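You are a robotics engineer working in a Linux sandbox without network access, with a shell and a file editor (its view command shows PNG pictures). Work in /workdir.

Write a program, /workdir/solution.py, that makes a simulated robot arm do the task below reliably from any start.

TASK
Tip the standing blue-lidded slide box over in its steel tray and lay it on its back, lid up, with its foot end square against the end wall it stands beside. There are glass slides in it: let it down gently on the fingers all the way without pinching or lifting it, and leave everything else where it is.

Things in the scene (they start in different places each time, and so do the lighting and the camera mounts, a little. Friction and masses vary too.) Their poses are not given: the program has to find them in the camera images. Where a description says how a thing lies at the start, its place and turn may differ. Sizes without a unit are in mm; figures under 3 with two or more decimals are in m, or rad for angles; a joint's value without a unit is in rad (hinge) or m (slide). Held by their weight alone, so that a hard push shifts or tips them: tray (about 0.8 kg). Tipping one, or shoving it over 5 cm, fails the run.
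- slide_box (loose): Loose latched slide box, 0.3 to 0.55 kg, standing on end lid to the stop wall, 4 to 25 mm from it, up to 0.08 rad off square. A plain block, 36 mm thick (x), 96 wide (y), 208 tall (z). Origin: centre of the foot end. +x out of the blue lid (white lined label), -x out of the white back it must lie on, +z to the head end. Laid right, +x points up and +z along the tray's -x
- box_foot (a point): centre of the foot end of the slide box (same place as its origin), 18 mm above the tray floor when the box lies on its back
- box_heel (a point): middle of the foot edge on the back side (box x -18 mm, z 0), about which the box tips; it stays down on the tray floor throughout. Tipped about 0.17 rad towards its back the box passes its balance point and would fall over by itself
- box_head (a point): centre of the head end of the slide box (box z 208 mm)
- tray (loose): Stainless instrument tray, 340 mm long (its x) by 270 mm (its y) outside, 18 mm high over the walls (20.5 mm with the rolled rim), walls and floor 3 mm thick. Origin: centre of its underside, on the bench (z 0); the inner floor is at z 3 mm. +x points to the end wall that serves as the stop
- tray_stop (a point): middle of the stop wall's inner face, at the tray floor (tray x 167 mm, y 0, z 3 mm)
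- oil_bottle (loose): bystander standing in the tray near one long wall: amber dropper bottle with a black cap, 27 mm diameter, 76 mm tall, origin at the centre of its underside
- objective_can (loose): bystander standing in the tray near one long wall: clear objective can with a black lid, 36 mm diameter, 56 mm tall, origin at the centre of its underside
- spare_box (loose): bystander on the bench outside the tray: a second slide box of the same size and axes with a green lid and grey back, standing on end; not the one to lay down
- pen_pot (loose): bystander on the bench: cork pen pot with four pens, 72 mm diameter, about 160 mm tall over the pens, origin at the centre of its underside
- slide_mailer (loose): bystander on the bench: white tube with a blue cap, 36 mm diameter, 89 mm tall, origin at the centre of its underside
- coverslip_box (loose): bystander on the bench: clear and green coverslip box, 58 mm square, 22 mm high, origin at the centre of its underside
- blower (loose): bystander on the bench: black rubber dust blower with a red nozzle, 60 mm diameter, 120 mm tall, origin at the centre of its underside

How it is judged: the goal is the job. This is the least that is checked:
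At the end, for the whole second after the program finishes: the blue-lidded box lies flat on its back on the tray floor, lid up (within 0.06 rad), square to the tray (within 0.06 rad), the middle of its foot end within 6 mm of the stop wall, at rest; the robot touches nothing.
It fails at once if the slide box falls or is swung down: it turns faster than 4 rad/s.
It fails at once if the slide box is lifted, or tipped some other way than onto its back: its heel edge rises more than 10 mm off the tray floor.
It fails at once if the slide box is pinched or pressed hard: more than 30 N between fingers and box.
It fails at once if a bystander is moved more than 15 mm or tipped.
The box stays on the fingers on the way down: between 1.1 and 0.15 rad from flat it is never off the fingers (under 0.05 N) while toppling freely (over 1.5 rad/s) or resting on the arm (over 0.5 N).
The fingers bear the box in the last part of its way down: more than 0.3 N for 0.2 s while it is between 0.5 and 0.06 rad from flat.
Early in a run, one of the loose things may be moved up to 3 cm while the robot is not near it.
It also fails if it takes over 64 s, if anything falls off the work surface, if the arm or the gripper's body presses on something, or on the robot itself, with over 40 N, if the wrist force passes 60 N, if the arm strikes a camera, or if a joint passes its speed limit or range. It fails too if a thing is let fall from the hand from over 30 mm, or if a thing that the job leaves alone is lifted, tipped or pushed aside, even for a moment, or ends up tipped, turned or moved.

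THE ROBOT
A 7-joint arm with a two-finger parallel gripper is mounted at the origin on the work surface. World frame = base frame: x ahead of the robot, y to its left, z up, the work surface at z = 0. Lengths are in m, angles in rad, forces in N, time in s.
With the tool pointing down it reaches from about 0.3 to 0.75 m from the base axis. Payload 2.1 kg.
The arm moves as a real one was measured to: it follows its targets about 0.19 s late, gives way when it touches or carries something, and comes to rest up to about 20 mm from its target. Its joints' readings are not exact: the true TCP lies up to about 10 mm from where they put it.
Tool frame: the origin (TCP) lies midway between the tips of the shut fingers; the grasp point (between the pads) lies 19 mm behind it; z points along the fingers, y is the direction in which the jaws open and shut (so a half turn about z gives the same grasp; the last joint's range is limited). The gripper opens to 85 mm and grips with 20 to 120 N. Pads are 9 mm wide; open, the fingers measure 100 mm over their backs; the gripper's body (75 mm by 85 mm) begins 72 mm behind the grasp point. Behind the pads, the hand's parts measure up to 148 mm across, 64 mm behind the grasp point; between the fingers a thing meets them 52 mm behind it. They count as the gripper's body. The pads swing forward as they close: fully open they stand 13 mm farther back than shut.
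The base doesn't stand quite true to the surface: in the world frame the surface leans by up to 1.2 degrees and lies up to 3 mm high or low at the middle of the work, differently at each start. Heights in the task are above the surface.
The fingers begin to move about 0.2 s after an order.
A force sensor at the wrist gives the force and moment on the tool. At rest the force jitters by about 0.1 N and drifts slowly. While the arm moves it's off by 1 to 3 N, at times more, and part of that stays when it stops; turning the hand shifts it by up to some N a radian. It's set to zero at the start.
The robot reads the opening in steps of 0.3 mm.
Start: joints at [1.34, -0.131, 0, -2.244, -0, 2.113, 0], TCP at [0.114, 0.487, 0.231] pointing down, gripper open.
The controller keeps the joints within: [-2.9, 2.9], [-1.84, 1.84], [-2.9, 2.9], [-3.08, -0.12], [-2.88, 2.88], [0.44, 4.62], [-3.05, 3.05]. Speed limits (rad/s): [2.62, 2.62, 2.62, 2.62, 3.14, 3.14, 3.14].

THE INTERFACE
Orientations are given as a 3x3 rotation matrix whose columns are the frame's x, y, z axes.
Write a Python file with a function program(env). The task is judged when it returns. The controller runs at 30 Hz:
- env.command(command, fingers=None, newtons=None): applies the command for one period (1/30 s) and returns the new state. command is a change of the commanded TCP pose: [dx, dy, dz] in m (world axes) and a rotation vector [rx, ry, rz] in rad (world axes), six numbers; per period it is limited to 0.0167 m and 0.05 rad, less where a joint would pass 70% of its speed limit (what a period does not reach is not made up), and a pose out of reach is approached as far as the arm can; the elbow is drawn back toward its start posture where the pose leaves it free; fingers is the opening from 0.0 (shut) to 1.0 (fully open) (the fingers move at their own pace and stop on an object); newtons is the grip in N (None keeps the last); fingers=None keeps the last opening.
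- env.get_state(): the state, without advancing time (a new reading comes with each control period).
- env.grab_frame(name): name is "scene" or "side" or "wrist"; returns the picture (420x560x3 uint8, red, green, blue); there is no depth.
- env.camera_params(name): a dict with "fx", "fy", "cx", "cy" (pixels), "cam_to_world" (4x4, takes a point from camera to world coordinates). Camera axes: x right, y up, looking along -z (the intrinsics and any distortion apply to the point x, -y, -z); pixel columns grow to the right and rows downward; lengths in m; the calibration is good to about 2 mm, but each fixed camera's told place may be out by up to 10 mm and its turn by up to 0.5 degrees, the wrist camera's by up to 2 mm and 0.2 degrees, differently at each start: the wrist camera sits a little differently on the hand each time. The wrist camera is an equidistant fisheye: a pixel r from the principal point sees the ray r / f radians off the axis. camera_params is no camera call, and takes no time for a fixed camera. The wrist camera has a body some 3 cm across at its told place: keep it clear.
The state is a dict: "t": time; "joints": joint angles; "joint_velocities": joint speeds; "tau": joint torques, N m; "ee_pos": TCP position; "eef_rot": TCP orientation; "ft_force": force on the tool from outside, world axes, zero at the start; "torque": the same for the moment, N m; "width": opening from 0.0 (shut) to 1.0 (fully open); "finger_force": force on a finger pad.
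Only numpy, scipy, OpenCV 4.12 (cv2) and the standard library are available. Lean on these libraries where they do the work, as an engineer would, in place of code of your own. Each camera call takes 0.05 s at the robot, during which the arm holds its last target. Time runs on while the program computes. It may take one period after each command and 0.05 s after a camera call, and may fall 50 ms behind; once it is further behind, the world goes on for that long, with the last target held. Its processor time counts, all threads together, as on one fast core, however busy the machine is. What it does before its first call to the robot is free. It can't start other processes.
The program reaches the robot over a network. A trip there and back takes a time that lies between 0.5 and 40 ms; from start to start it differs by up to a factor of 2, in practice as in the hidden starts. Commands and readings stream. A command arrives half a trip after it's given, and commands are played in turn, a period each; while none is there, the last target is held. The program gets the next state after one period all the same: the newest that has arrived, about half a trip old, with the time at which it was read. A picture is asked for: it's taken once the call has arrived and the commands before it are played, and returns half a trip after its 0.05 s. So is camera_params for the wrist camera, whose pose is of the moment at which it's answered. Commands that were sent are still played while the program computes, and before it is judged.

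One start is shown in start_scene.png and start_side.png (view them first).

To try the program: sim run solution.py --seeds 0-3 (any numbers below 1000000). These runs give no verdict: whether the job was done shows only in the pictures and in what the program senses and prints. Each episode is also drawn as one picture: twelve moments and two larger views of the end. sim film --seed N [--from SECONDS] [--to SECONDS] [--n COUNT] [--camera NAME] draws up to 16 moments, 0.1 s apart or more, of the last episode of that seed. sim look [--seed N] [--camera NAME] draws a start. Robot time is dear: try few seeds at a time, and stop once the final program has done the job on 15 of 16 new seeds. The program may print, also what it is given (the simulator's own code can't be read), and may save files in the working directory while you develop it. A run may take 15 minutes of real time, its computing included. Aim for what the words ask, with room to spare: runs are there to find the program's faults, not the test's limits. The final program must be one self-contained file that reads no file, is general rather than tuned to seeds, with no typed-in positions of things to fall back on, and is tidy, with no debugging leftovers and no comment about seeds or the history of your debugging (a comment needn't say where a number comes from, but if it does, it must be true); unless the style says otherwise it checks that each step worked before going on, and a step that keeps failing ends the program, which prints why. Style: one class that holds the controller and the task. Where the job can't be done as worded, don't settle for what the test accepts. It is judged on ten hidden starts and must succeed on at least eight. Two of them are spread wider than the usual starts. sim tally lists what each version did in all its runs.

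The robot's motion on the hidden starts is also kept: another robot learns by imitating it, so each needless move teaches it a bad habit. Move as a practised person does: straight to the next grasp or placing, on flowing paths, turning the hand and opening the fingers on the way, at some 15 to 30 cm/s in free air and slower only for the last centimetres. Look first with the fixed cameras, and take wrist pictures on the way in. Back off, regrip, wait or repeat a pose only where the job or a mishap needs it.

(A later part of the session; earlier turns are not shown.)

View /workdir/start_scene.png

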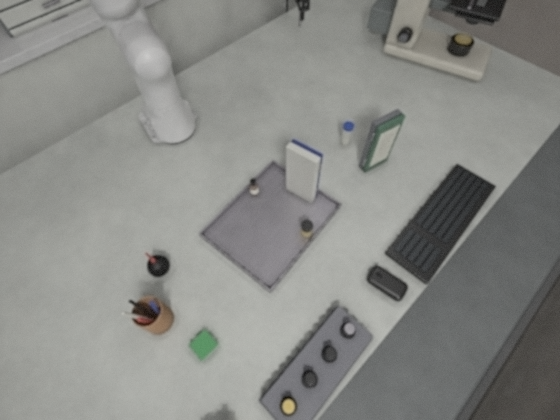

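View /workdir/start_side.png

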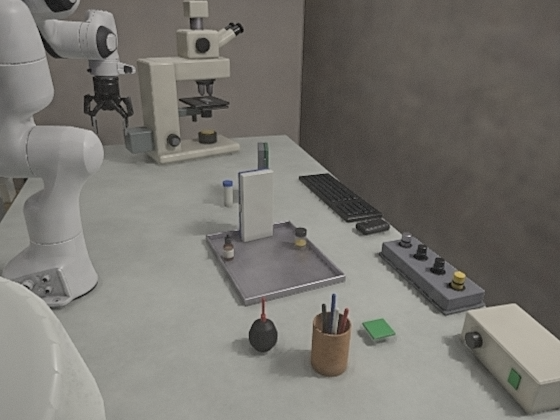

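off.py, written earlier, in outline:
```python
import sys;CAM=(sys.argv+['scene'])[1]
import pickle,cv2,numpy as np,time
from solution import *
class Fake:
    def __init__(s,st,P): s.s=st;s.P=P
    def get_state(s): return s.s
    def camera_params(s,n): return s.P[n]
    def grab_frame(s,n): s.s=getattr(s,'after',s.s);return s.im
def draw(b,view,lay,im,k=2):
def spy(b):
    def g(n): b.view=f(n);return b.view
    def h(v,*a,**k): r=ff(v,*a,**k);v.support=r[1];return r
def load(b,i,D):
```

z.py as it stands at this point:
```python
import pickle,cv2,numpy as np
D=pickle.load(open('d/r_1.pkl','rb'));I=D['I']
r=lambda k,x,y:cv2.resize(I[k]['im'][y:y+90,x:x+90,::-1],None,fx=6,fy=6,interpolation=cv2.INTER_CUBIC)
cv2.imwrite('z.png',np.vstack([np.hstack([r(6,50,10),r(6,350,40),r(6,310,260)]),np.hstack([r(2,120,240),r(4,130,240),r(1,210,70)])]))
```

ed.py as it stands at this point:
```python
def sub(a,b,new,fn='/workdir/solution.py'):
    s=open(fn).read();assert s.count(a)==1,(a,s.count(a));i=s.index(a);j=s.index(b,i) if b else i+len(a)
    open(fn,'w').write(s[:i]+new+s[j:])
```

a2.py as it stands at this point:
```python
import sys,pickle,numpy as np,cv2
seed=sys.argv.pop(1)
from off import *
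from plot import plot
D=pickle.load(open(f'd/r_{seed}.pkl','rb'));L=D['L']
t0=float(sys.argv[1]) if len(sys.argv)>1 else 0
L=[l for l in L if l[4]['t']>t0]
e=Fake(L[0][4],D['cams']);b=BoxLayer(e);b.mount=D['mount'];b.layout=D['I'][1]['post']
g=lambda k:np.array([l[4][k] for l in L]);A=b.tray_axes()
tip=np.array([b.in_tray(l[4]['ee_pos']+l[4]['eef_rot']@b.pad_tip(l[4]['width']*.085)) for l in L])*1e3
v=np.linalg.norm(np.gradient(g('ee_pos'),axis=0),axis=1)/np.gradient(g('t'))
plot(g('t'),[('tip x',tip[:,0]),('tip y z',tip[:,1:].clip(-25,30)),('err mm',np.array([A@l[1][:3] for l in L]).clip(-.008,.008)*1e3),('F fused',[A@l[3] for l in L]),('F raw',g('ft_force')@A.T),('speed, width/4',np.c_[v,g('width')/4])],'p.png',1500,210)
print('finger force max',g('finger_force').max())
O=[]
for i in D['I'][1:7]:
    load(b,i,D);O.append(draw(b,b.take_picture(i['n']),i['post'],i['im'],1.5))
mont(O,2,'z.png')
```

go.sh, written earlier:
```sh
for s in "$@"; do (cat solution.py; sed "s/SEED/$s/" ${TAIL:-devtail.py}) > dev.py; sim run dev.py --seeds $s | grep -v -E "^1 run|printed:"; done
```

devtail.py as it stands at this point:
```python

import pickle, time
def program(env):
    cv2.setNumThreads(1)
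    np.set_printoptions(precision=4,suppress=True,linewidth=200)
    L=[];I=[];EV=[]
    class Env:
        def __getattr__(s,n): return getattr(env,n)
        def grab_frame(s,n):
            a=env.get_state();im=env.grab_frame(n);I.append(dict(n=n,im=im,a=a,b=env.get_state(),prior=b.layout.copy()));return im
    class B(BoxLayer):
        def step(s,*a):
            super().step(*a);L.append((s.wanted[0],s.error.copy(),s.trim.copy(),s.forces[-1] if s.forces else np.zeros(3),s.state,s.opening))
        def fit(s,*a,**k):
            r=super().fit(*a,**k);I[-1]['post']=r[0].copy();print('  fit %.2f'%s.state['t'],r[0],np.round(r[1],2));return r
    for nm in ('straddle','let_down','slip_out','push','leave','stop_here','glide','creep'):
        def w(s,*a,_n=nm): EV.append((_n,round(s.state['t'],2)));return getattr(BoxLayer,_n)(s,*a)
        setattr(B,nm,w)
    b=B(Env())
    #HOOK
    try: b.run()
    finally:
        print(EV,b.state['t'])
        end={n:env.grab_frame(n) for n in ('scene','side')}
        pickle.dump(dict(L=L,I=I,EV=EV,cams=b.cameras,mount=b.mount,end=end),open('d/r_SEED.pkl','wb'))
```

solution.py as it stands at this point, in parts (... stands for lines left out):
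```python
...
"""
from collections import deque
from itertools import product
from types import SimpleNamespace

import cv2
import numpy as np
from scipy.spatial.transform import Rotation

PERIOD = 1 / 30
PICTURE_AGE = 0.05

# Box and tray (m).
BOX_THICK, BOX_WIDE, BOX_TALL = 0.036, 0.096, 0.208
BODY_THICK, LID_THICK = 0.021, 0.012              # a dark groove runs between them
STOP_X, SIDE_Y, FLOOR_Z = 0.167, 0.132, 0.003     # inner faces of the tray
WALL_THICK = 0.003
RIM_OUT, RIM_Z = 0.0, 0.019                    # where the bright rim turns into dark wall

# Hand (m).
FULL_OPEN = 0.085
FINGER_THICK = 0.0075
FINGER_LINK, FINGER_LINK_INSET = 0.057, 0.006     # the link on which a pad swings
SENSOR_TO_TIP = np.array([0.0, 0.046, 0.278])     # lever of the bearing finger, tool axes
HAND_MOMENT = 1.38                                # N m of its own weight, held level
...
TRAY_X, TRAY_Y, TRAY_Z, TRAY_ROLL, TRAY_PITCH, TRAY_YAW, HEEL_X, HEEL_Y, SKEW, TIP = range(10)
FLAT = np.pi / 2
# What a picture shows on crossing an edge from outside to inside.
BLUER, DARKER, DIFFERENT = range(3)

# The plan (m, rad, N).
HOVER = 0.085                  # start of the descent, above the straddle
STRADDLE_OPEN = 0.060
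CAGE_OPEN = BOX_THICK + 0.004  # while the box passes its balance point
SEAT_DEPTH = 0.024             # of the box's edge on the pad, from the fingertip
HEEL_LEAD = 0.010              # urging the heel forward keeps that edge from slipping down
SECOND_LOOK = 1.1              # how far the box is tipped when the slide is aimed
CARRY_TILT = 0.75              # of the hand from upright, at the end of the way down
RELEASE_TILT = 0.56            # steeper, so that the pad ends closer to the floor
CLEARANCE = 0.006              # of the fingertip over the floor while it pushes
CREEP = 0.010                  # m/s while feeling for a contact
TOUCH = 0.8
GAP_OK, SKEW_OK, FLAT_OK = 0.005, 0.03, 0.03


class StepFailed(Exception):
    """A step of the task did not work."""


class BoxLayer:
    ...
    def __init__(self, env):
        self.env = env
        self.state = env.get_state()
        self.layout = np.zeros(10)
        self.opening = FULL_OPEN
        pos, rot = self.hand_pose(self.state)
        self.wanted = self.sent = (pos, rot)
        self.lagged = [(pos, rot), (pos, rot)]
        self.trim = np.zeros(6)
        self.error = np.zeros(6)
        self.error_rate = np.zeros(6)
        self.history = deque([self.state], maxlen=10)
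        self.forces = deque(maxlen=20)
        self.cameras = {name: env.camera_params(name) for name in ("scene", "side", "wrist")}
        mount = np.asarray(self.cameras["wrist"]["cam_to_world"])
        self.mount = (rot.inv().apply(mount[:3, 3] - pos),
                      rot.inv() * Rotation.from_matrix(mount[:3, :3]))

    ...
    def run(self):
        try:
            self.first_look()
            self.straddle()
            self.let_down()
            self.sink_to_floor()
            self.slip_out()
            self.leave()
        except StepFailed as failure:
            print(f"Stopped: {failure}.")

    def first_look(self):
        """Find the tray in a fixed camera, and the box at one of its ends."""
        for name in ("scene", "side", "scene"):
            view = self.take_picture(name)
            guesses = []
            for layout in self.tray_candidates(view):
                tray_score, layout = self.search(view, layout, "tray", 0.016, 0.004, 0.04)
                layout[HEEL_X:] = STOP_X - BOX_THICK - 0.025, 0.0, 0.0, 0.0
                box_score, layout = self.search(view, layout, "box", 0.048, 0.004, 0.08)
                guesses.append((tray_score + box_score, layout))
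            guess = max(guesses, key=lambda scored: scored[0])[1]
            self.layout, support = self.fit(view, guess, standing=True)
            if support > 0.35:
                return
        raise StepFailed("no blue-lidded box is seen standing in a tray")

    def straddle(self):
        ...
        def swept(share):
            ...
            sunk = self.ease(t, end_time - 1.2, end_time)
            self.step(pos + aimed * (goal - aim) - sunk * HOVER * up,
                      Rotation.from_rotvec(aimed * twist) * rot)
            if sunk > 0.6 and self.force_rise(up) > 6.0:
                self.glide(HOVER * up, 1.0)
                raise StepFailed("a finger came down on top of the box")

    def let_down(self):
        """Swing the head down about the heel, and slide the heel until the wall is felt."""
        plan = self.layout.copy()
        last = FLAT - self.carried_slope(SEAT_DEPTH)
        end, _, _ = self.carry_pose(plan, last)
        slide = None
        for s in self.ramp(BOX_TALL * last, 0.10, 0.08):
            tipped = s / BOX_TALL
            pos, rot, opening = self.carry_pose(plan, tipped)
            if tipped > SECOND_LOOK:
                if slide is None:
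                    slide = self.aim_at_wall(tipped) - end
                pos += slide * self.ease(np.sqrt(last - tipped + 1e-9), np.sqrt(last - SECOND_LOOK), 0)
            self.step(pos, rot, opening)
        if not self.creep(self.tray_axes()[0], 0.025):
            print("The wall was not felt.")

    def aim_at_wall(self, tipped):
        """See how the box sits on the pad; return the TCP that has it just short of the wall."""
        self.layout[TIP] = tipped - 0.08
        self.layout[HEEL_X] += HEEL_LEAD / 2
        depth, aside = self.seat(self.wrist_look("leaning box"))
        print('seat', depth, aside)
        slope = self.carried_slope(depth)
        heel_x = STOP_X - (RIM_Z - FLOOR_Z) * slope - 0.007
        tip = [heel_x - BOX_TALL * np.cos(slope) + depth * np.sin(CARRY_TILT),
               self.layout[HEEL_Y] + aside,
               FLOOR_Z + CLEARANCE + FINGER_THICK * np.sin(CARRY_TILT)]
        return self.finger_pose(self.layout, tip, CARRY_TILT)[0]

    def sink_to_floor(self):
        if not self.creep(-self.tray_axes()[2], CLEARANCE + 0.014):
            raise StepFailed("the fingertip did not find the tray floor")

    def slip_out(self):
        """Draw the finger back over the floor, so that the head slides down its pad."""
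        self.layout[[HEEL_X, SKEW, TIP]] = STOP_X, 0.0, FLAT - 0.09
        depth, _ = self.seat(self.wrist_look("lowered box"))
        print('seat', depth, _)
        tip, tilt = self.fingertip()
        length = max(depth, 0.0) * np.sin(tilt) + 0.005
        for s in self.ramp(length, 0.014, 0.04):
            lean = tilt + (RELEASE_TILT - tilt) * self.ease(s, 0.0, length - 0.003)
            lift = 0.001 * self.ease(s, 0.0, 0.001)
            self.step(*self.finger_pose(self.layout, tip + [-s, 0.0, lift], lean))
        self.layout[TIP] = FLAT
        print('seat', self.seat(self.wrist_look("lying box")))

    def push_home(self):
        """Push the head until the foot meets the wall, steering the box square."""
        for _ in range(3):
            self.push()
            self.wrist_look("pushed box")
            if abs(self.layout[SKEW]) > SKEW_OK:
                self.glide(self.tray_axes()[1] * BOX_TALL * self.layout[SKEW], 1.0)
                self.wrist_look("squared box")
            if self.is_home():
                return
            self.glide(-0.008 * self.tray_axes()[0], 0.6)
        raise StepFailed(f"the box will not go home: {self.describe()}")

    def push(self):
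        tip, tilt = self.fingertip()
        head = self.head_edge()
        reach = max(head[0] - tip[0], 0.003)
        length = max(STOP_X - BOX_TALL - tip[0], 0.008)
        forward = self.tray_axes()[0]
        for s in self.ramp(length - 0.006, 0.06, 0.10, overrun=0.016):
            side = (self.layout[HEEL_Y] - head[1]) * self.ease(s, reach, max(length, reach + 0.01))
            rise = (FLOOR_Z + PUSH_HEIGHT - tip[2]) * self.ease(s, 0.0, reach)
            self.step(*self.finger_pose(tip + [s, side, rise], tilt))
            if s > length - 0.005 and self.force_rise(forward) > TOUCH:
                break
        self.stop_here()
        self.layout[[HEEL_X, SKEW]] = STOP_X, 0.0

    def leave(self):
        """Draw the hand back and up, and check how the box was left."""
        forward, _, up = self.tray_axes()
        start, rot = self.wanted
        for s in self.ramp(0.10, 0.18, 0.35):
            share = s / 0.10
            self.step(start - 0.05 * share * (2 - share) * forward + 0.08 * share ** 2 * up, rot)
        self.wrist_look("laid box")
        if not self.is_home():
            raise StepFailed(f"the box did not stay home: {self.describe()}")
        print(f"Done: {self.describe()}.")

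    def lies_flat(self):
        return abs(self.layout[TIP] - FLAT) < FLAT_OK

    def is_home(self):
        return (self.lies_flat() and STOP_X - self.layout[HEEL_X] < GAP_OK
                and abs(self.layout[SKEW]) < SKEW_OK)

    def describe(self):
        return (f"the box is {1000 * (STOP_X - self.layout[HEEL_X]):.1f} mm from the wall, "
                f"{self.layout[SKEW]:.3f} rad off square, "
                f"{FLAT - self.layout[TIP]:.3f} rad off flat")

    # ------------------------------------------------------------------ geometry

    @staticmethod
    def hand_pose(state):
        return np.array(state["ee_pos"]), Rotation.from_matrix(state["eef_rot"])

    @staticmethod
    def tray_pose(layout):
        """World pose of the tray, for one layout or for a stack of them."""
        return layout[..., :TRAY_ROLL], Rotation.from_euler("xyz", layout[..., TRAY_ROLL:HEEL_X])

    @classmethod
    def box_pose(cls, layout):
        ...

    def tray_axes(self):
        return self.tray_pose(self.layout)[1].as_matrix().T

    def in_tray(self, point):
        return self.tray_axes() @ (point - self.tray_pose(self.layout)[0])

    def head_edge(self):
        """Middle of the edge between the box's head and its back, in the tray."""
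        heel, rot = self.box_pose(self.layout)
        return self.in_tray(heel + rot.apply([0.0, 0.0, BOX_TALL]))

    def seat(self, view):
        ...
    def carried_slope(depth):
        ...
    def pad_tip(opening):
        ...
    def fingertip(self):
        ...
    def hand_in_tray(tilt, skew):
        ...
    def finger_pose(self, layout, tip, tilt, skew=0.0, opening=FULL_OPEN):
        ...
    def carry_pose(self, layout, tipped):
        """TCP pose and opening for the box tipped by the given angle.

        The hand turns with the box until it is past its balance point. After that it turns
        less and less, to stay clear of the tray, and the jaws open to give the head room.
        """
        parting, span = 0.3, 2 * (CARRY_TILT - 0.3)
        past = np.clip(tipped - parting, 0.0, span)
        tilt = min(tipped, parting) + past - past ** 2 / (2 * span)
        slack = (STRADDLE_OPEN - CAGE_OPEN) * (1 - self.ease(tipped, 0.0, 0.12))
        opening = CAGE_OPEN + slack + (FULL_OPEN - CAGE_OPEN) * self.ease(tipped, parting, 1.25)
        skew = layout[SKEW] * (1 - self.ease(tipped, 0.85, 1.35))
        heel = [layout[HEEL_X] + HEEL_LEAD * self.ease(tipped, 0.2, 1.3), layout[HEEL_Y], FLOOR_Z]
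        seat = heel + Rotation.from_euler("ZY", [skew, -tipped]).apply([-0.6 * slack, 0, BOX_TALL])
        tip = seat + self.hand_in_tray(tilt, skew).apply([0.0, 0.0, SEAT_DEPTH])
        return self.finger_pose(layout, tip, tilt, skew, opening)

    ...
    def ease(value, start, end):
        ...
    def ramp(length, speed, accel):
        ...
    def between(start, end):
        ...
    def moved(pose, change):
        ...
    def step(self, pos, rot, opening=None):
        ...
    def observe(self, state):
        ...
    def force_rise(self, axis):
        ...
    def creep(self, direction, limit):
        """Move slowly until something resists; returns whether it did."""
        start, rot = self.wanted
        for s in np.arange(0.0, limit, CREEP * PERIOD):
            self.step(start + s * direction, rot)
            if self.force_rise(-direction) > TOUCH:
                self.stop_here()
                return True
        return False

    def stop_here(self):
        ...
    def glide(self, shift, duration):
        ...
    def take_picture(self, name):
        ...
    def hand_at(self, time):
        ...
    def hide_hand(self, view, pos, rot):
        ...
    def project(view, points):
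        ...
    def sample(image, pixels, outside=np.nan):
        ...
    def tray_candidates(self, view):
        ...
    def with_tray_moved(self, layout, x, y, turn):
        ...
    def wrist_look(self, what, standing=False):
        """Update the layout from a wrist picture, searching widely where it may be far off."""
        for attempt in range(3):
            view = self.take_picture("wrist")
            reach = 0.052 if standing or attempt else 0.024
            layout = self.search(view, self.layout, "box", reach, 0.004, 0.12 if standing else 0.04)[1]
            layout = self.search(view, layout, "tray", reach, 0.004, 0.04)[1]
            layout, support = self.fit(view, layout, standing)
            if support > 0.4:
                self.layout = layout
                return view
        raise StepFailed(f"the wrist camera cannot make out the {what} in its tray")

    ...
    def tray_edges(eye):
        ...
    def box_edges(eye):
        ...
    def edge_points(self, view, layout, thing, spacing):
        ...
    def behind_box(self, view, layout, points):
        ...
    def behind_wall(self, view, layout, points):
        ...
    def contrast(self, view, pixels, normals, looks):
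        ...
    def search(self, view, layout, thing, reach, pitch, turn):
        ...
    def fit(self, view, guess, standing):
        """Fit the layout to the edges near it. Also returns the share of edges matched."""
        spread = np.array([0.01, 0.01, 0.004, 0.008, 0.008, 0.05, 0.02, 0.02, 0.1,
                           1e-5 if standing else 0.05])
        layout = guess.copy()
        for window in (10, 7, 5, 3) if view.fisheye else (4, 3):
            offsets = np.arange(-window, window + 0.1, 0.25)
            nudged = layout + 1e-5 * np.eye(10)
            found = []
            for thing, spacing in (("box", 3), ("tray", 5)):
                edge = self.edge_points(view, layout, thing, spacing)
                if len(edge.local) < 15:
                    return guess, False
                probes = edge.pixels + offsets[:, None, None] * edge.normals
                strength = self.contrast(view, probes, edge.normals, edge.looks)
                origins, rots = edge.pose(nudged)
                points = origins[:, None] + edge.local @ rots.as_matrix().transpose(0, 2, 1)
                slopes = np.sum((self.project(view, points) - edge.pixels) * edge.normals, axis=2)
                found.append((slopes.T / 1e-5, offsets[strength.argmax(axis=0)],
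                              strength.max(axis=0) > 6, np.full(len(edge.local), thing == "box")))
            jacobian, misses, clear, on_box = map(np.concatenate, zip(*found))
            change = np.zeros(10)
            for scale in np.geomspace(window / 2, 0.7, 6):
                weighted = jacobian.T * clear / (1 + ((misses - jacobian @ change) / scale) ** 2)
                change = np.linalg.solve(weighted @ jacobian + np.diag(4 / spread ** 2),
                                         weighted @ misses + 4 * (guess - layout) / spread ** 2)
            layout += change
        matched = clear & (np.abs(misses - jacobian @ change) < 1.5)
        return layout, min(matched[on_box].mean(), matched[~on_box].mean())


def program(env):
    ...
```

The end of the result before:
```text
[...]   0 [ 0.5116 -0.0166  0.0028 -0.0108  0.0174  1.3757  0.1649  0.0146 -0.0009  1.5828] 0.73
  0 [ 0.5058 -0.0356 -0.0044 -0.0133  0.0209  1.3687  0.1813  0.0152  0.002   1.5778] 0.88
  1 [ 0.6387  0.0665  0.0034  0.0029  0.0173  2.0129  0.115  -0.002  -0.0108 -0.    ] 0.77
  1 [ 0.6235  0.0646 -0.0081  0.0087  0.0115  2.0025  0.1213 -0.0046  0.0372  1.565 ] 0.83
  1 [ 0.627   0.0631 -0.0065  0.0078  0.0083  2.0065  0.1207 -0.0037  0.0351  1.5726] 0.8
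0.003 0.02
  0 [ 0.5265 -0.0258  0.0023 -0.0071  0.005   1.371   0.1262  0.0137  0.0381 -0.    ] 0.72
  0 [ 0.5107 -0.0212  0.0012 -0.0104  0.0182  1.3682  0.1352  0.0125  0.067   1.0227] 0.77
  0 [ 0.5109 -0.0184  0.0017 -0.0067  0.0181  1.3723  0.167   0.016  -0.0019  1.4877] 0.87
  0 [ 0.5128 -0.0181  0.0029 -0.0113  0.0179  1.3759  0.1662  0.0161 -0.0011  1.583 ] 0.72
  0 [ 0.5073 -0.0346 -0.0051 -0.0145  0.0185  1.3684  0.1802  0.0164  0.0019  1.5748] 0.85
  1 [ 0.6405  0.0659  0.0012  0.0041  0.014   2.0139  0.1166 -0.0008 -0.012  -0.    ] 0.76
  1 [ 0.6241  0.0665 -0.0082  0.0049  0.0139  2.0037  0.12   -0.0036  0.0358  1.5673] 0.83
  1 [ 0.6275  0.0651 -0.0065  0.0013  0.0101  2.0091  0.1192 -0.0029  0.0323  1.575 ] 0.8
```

```bash
cd /workdir; cat > z.py <<'E'
from off import *
O=[]
for i in (0,1,4,7,9,11):
    D=pickle.load(open(f'd/s{i}.pkl','rb'));e=Fake(D['s'],{n:D[n+'_p'] for n in('scene','side','wrist')});e.im=D['wrist']
    b=BoxLayer(e);e.after=dict(D['s'],t=.05);v=b.take_picture('wrist');pos,rot=v.hand
    for s,x0 in((1,115),(-1,300)):
        y0=250;k=6;o=cv2.resize(D['wrist'][y0:y0+80,x0:x0+70,::-1],None,fx=k,fy=k,interpolation=cv2.INTER_CUBIC)
        for d in([.0045,0,0],[-.0045,0,0],[-.0045,.0075,0],[.0045,0,-.038],[-.0045,0,-.038]):
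            p=b.project(v,pos+rot.apply((b.pad_tip(.085)+d)*[1,s,1]));cv2.circle(o,tuple(((p-[x0,y0]+.5)*k).astype(int)),3,(0,0,255),-1)
        O.append(o)
mont(O,4,'z.png');print(b.pad_tip(.085))
E
python3 z.py
```

View /workdir/z.png

```text
[ 0.      0.0425 -0.0129]
```

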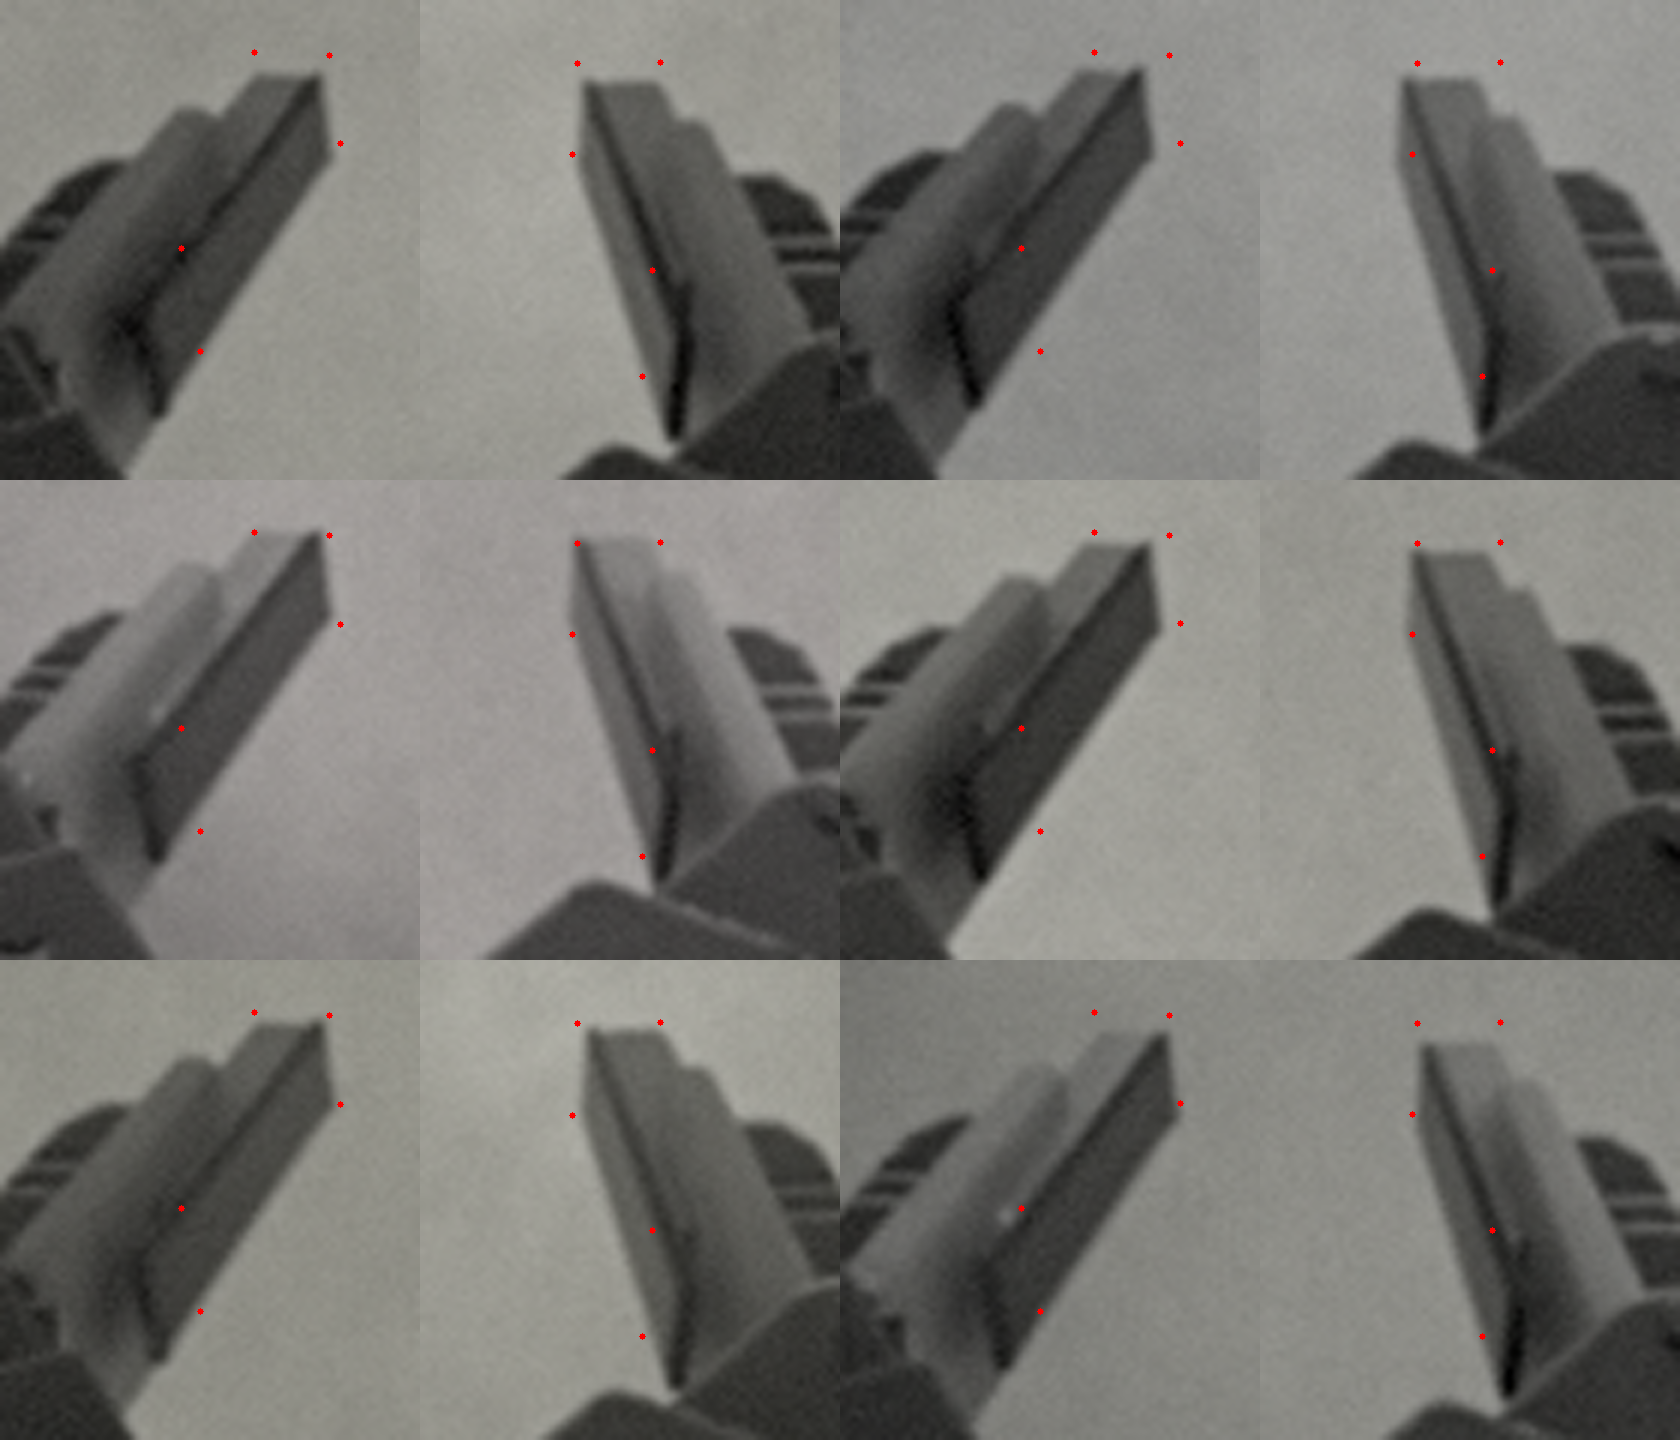

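```bash
cd /workdir; python3 - <<'E'
from ed import sub
sub('RIM_OUT, RIM_Z = 0.0, 0.019   ',None,'RIM_OUT, RIM_Z = 0.002, 0.020  ')
sub('SEAT_DEPTH = 0.024',None,'SEAT_DEPTH = 0.025');sub('HEEL_LEAD = 0.010',None,'HEEL_LEAD = 0.008')
sub('CARRY_TILT = 0.75',None,'CARRY_TILT = 0.72');sub('CLEARANCE = 0.006',None,'CLEARANCE = 0.011')
sub('self.ease(tipped, 0.2, 1.3)',None,'self.ease(tipped, 0.5, 1.3)')
sub('"tray", 0.016, 0.004',None,'"tray", 0.008, 0.004')
sub('''            self.sink_to_floor()
''','            self.leave()','''            self.feel_for_wall()
            self.sink_to_floor()
            self.slip_out()
            self.set_right()
''')
sub('    def let_down','    def describe','''    def let_down(self):
        """Swing the head down about the heel, sliding the heel to the wall in the last part."""
        plan = self.layout.copy()
        forward = self.tray_axes()[0]
        angles = self.ramp(BOX_TALL * (FLAT - self.carried_slope(SEAT_DEPTH)), 0.10, 0.08) / BOX_TALL
        swing, slide = angles[angles <= SECOND_LOOK], angles[angles > SECOND_LOOK]
        for tipped in swing:
            self.step(*self.carry_pose(plan, tipped))

        self.layout[TIP] = SECOND_LOOK - 0.08     # the arm lags
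        self.wrist_look("leaning box")
        if not self.on_pad():
            raise StepFailed("the box is not leaning on the finger")
        shift = self.short_of_wall() - self.carry_pose(plan, slide[-1])[0]
        blend = CubicHermiteSpline([0, len(slide)], [0 * shift, shift],
                                   [0 * forward, CREEP * PERIOD * forward])
        for k, tipped in enumerate(slide, 1):
            pos, rot, opening = self.carry_pose(plan, tipped)
            self.step(pos + blend(k), rot, opening)

    def short_of_wall(self):
        """The TCP position that carries the head low, with the foot just short of the wall."""
        aside, _, depth = self.seat
        slope = self.carried_slope(depth)
        heel_x = STOP_X - (RIM_Z - FLOOR_Z) * slope - WALL_MARGIN
        tip = [heel_x - BOX_TALL * np.cos(slope) + depth * np.sin(CARRY_TILT),
               self.layout[HEEL_Y] + aside,
               FLOOR_Z + CLEARANCE + FINGER_THICK * np.sin(CARRY_TILT)]
        return self.finger_pose(self.layout, tip, CARRY_TILT)[0]

    def feel_for_wall(self):
        """Carry the box on until its foot meets the wall, lightly: the tray slides easily."""
        reach = 2.5 * WALL_MARGIN
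        for _ in range(3):
            felt = self.creep(self.tray_axes()[0], reach)
            self.layout[HEEL_X] = STOP_X
            self.layout[SKEW:] = 0.0, FLAT - self.carried_slope(self.seat[2])
            self.wrist_look("lowered box")
            gap = self.gap() - (RIM_Z - FLOOR_Z) * (FLAT - self.layout[TIP])
            if gap < (GAP_OK if felt else 0.001):
                return
            reach = gap + WALL_MARGIN
        raise StepFailed("the foot of the box does not reach the wall")

    def sink_to_floor(self):
        """Lower the fingertip until it feels the floor, bringing the box square on the way."""
        _, across, up = self.tray_axes()
        squaring = BOX_TALL * self.layout[SKEW] * across
        if not self.creep(-up, CLEARANCE + 0.015, squaring):
            raise StepFailed("the fingertip does not find the tray floor")

    def slip_out(self):
        """Draw the finger back over the floor, so that the head slides down its pad."""
        up = self.tray_axes()[2]
        load = np.median(np.array(self.forces) @ up)
        for _ in range(3):
            tip, tilt = self.fingertip()
            length = max(self.seat[2], 0.0) * np.sin(tilt) + 0.007
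            for s in self.ramp(length, 0.014, 0.04):
                lean = tilt + (RELEASE_TILT - tilt) * self.ease(s, 0.0, length - 0.006)
                self.step(*self.finger_pose(self.layout, tip + [-s, 0.0, 0.0], lean))
                self.give_way(up, load + TOUCH)
            self.layout[TIP] = FLAT
            self.wrist_look("lying box")
            if self.lies_flat() and not self.on_pad():
                return
        raise StepFailed("the box does not come off the finger")

    def set_right(self):
        """Should the box lie off the wall or askew, nudge its head with the fingertip."""
        for _ in range(3):
            if self.is_home():
                return
            forward, across, up = self.tray_axes()
            tip, _ = self.fingertip()
            self.glide((FLOOR_Z + NUDGE_HEIGHT - tip[2]) * up, 0.6)
            self.glide((STOP_X - BOX_TALL + 0.002 - tip[0]) * forward, 1.5)
            if abs(self.layout[SKEW]) > SKEW_OK / 2:
                self.glide(BOX_TALL * self.layout[SKEW] * across + 0.001 * forward, 1.2)
            self.glide(-0.008 * forward, 0.8)
            self.layout[[HEEL_X, SKEW]] = STOP_X, self.layout[SKEW] / 2
            self.wrist_look("nudged box")

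    def leave(self):
        """Draw the hand back and up, and tell how the box was left."""
        forward, _, up = self.tray_axes()
        start, rot = self.wanted
        for share in self.ramp(0.09, 0.18, 0.3) / 0.09:
            self.step(start - 0.04 * share * (2 - share) * forward + 0.07 * share ** 1.3 * up, rot)
        if not self.is_home():
            raise StepFailed(f"nudging does not help: {self.describe()}")
        print(f"Done: {self.describe()}.")

    def on_pad(self):
        _, off_face, depth = self.seat
        return abs(off_face) < 0.01 and depth > 0.0

    def gap(self):
        return STOP_X - self.layout[HEEL_X]

    def lies_flat(self):
        return abs(self.layout[TIP] - FLAT) < FLAT_OK

    def is_home(self):
        return self.lies_flat() and abs(self.gap()) < GAP_OK and abs(self.layout[SKEW]) < SKEW_OK

''')
sub('1000 * (STOP_X - self.layout[HEEL_X])',None,'1000 * self.gap()')
sub('CREEP = 0.010',None,'WALL_MARGIN = 0.007            # the last stretch to the wall is felt out\nNUDGE_HEIGHT = 0.018\nCREEP = 0.010')
sub('GAP_OK, SKEW_OK, FLAT_OK =','\n','GAP_OK, SKEW_OK, FLAT_OK = 0.005, 0.035, 0.04')
sub('from scipy.spatial',None,'from scipy.interpolate import CubicHermiteSpline\nfrom scipy.spatial')
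sub('    def head_edge','    @staticmethod\n    def carried_slope','''    def seat_in(self, view):
        """Where the head's back edge lies on the bearing pad: aside, off its face, up from its tip."""
        heel, box = self.box_pose(self.layout)
        pos, rot = view.hand
        edge = rot.inv().apply(heel + box.apply([0.0, 0.0, BOX_TALL]) - pos)
        return (edge - self.pad_tip(view.opening)) * [1, -1, -1]

''')
sub('        self.opening = FULL_OPEN\n',None,'        self.seat = np.zeros(3)\n        self.opening = FULL_OPEN\n')
sub('''                self.layout = layout
                return view''',None,'''                self.layout = layout
                self.seat = self.seat_in(view)
                return''')
sub('            reach = 0.052 if','            layout, support','''            reach = (0.06 if standing else 0.02) + 0.02 * attempt
            turn = (0.12 if standing else 0.08) + 0.04 * attempt
            layout = self.search(view, self.layout, "box", reach, 0.004, turn)[1]
            layout = self.search(view, layout, "tray", reach, 0.005, turn - 0.04)[1]
''')
sub('    def creep','            if self.force_rise(-dir','''    def give_way(self, axis, limit):
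        """Ease off along an axis for as long as the force there is over the limit."""
        self.trim[:3] += 0.008 * PERIOD * max(self.forces[-1] @ axis - limit, 0.0) * axis

    def creep(self, direction, limit, sidestep=0.0):
        """Move slowly until something resists; returns whether it did."""
        start, rot = self.wanted
        for s in np.arange(CREEP * PERIOD, limit, CREEP * PERIOD):
            self.step(start + s * direction + sidestep * self.ease(s, 0.0, 0.007), rot)
''')
sub('''np.full(len(edge.local), thing == "box")))''',None,'''group))''')
sub('''                found.append((slopes.T''',None,'''                group = np.where((edge.local[:, 0] >= STOP_X), "stop wall", thing)
                found.append((slopes.T''')
sub('clear, on_box = map',None,'clear, groups = map')
sub('        return layout, min(matched[on_box]','\n','''        return layout, min(matched[groups == name].sum() / max(np.sum(groups == name), 1)
                           for name in ("box", "tray", "stop wall")[:2 + view.fisheye])''')
s=open('devtail.py').read()
s=s.replace("EV.append((_n,round(s.state['t'],2)));return getattr(BoxLayer,_n)(s,*a)","""
            EV.append((_n,round(s.state['t'],2)));p0=s.state['ee_pos'];r=getattr(BoxLayer,_n)(s,*a,**k)
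            if _n=='creep':
                st=s.state;print('  creep',r,'went %.1f'%(1e3*(st['ee_pos']-p0)@a[0]),'tip over floor %.1f'%(1e3*(s.in_tray(st['ee_pos']+st['eef_rot']@s.pad_tip(.085))[2]-.008)))
            if _n=='wrist_look': print('      seat',(s.seat*1e3).round(1));EV.pop()
            return r""").replace("_n=nm)","_n=nm,**k)").replace("'push','leave','stop_here'","'wrist_look','leave'")
open('devtail.py','w').write(s)
E
sed -i 's/; done$/; sim tally | tail -2 | head -1 | grep -o "highest.*"; done/' go.sh
bash go.sh 1 2 3; python3 a2.py 1 3
```

View /workdir/p.png

```text
seed 1: ran (14.57 s, 0.22 s of it while the program computed)
  peaks (forces smoothed over 0.04 s; joint_speed as a share of its limit): {'wrist_N': 2.55, 'joint_speed': 0.22}
      fit 0.05 [ 0.6313  0.0563  0.0008  0.0007 -0.0002  2.0125  0.1231 -0.0091 -0.0561 -0.    ] 0.54
      fit 2.67 [ 0.641   0.0622  0.0017  0.0031  0.021   2.0001  0.1148 -0.0027 -0.0062 -0.    ] 0.78
          seat [ 18.4  -5.7 -61.9]
      fit 6.88 [ 0.6257  0.067  -0.0066  0.0064  0.0256  2.0098  0.1165 -0.0046  0.0358  1.0415] 0.83
          seat [-3.4 -3.9 14.4]
      creep True went 14.1 tip over floor 10.2
      fit 9.59 [ 0.6264  0.068  -0.0045  0.0136  0.024   2.0107  0.1657 -0.0003  0.0122  1.4611] 0.88
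          seat [-3.8 -3.2 15.9]
      creep True went 4.3 tip over floor 3.8
      fit 12.07 [ 0.6269  0.0686 -0.0036  0.0121  0.0236  2.0162  0.1665 -0.0003 -0.0069  1.5744] 0.8
          seat [ -2.9  -3.1 -11.3]
    Done: the box is 0.5 mm from the wall, -0.007 rad off square, -0.004 rad off flat.
    [('straddle', 0.05), ('let_down', 3.92), ('creep', 8.14), ('creep', 9.59), ('slip_out', 10.43), ('leave', 12.07)] 13.175
seed 1 drawn, picture: /workdir/pics/film_26_1.png
highest fall 0 mm, largest shift of a thing to be left alone 0 mm
seed 2: ran (15.14 s, 0.22 s of it while the program computed)
  peaks (forces smoothed over 0.04 s; joint_speed as a share of its limit): {'wrist_N': 3.59, 'joint_speed': 0.26}
      fit 0.05 [ 0.5432  0.0379 -0.     -0.0001 -0.0021  1.3862  0.1317  0.0098 -0.1013  0.    ] 0.57
      fit 2.64 [ 0.5617  0.0352 -0.0028 -0.008   0.0116  1.4054  0.1169  0.0021 -0.0735 -0.    ] 0.74
          seat [ 40.3  -3.8 -65.2]
      fit 7.11 [ 0.55    0.0429 -0.003  -0.013   0.0125  1.3996  0.1247  0.009  -0.0234  1.0539] 0.69
          seat [-12.   -2.1  18.6]
      creep True went 11.6 tip over floor 10.5
      fit 9.69 [ 0.5525  0.0432 -0.0004 -0.0067  0.0102  1.4197  0.1665  0.0139  0.0107  1.4427] 0.84
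          seat [-12.6  -1.5  19.6]
      creep True went 6.7 tip over floor 1.4
      fit 12.64 [ 0.5517  0.0425  0.0002 -0.0066  0.0102  1.4056  0.1681  0.015   0.0142  1.5766] 0.75
          seat [-11.6  -1.2 -10.9]
    Done: the box is -1.1 mm from the wall, 0.014 rad off square, -0.006 rad off flat.
    [('straddle', 0.05), ('let_down', 4.16), ('creep', 8.38), ('creep', 9.69), ('slip_out', 10.82), ('leave', 12.64)] 13.7417
seed 2 drawn, picture: /workdir/pics/film_27_2.png
highest fall 0 mm, largest shift of a thing to be left alone 0 mm
seed 3: ran (23.51 s, 0.29 s of it while the program computed)
  peaks (forces smoothed over 0.04 s; joint_speed as a share of its limit): {'wrist_N': 3.88, 'joint_speed': 0.21}
      fit 0.05 [ 0.5476  0.022  -0.0014 -0.0016 -0.0027  1.7364  0.1177 -0.0061 -0.066   0.    ] 0.64
      fit 2.62 [ 0.5545  0.0205 -0.0014 -0.0085  0.0213  1.754   0.1093 -0.0123 -0.0617 -0.    ] 0.7
          seat [ 22.1  -6.3 -63.1]
      fit 6.90 [ 0.5424  0.0248 -0.005  -0.02    0.0236  1.7593  0.1146 -0.0114 -0.0077  1.0437] 0.79
          seat [-6.  -2.  18.5]
      creep True went 15.1 tip over floor 10.7
      fit 9.68 [ 0.5468  0.024  -0.0037 -0.0176  0.0231  1.6989  0.1699  0.0047  0.0671  1.4379] 0.49
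          seat [-6.4 -2.  19.3]
      creep True went 7.3 tip over floor 2.4
      fit 12.60 [ 0.5484  0.0294 -0.0028 -0.0193  0.0228  1.7149  0.1662  0.0043 -0.0239  1.575 ] 0.37
      fit 12.65 [ 0.5481  0.0106 -0.0026 -0.0194  0.0229  1.7622  0.1847 -0.0073 -0.0707  1.5745] 0.79
          seat [ -6.5  -1.4 -11. ]
      fit 16.85 [ 0.5525  0.0344 -0.0037 -0.0252  0.0238  1.7558  0.1612  0.0037 -0.0666  1.5708] 0.87
          seat [-23.8   5.8 -26.2]
      fit 21.01 [ 0.5503  0.0422 -0.0035 -0.0277  0.0239  1.7543  0.1642  0.0069  0.0115  1.5675] 0.69
          seat [-25.4  -3.4 -18.4]
    Done: the box is 2.8 mm from the wall, 0.011 rad off square, 0.003 rad off flat.
    [('straddle', 0.05), ('let_down', 3.95), ('creep', 8.17), ('creep', 9.68), ('slip_out', 10.78), ('glide', 12.65), ('glide', 13.3), ('glide', 14.8), ('glide', 16.0), ('glide', 16.85), ('glide', 17.45), ('glide', 18.95), ('glide', 20.15), ('leave', 21.01)] 22.1083
seed 3 drawn, picture: /workdir/pics/film_28_3.png
highest fall 0 mm, largest shift of a thing to be left alone 11 mm
finger force max 1.9319335869295173
```

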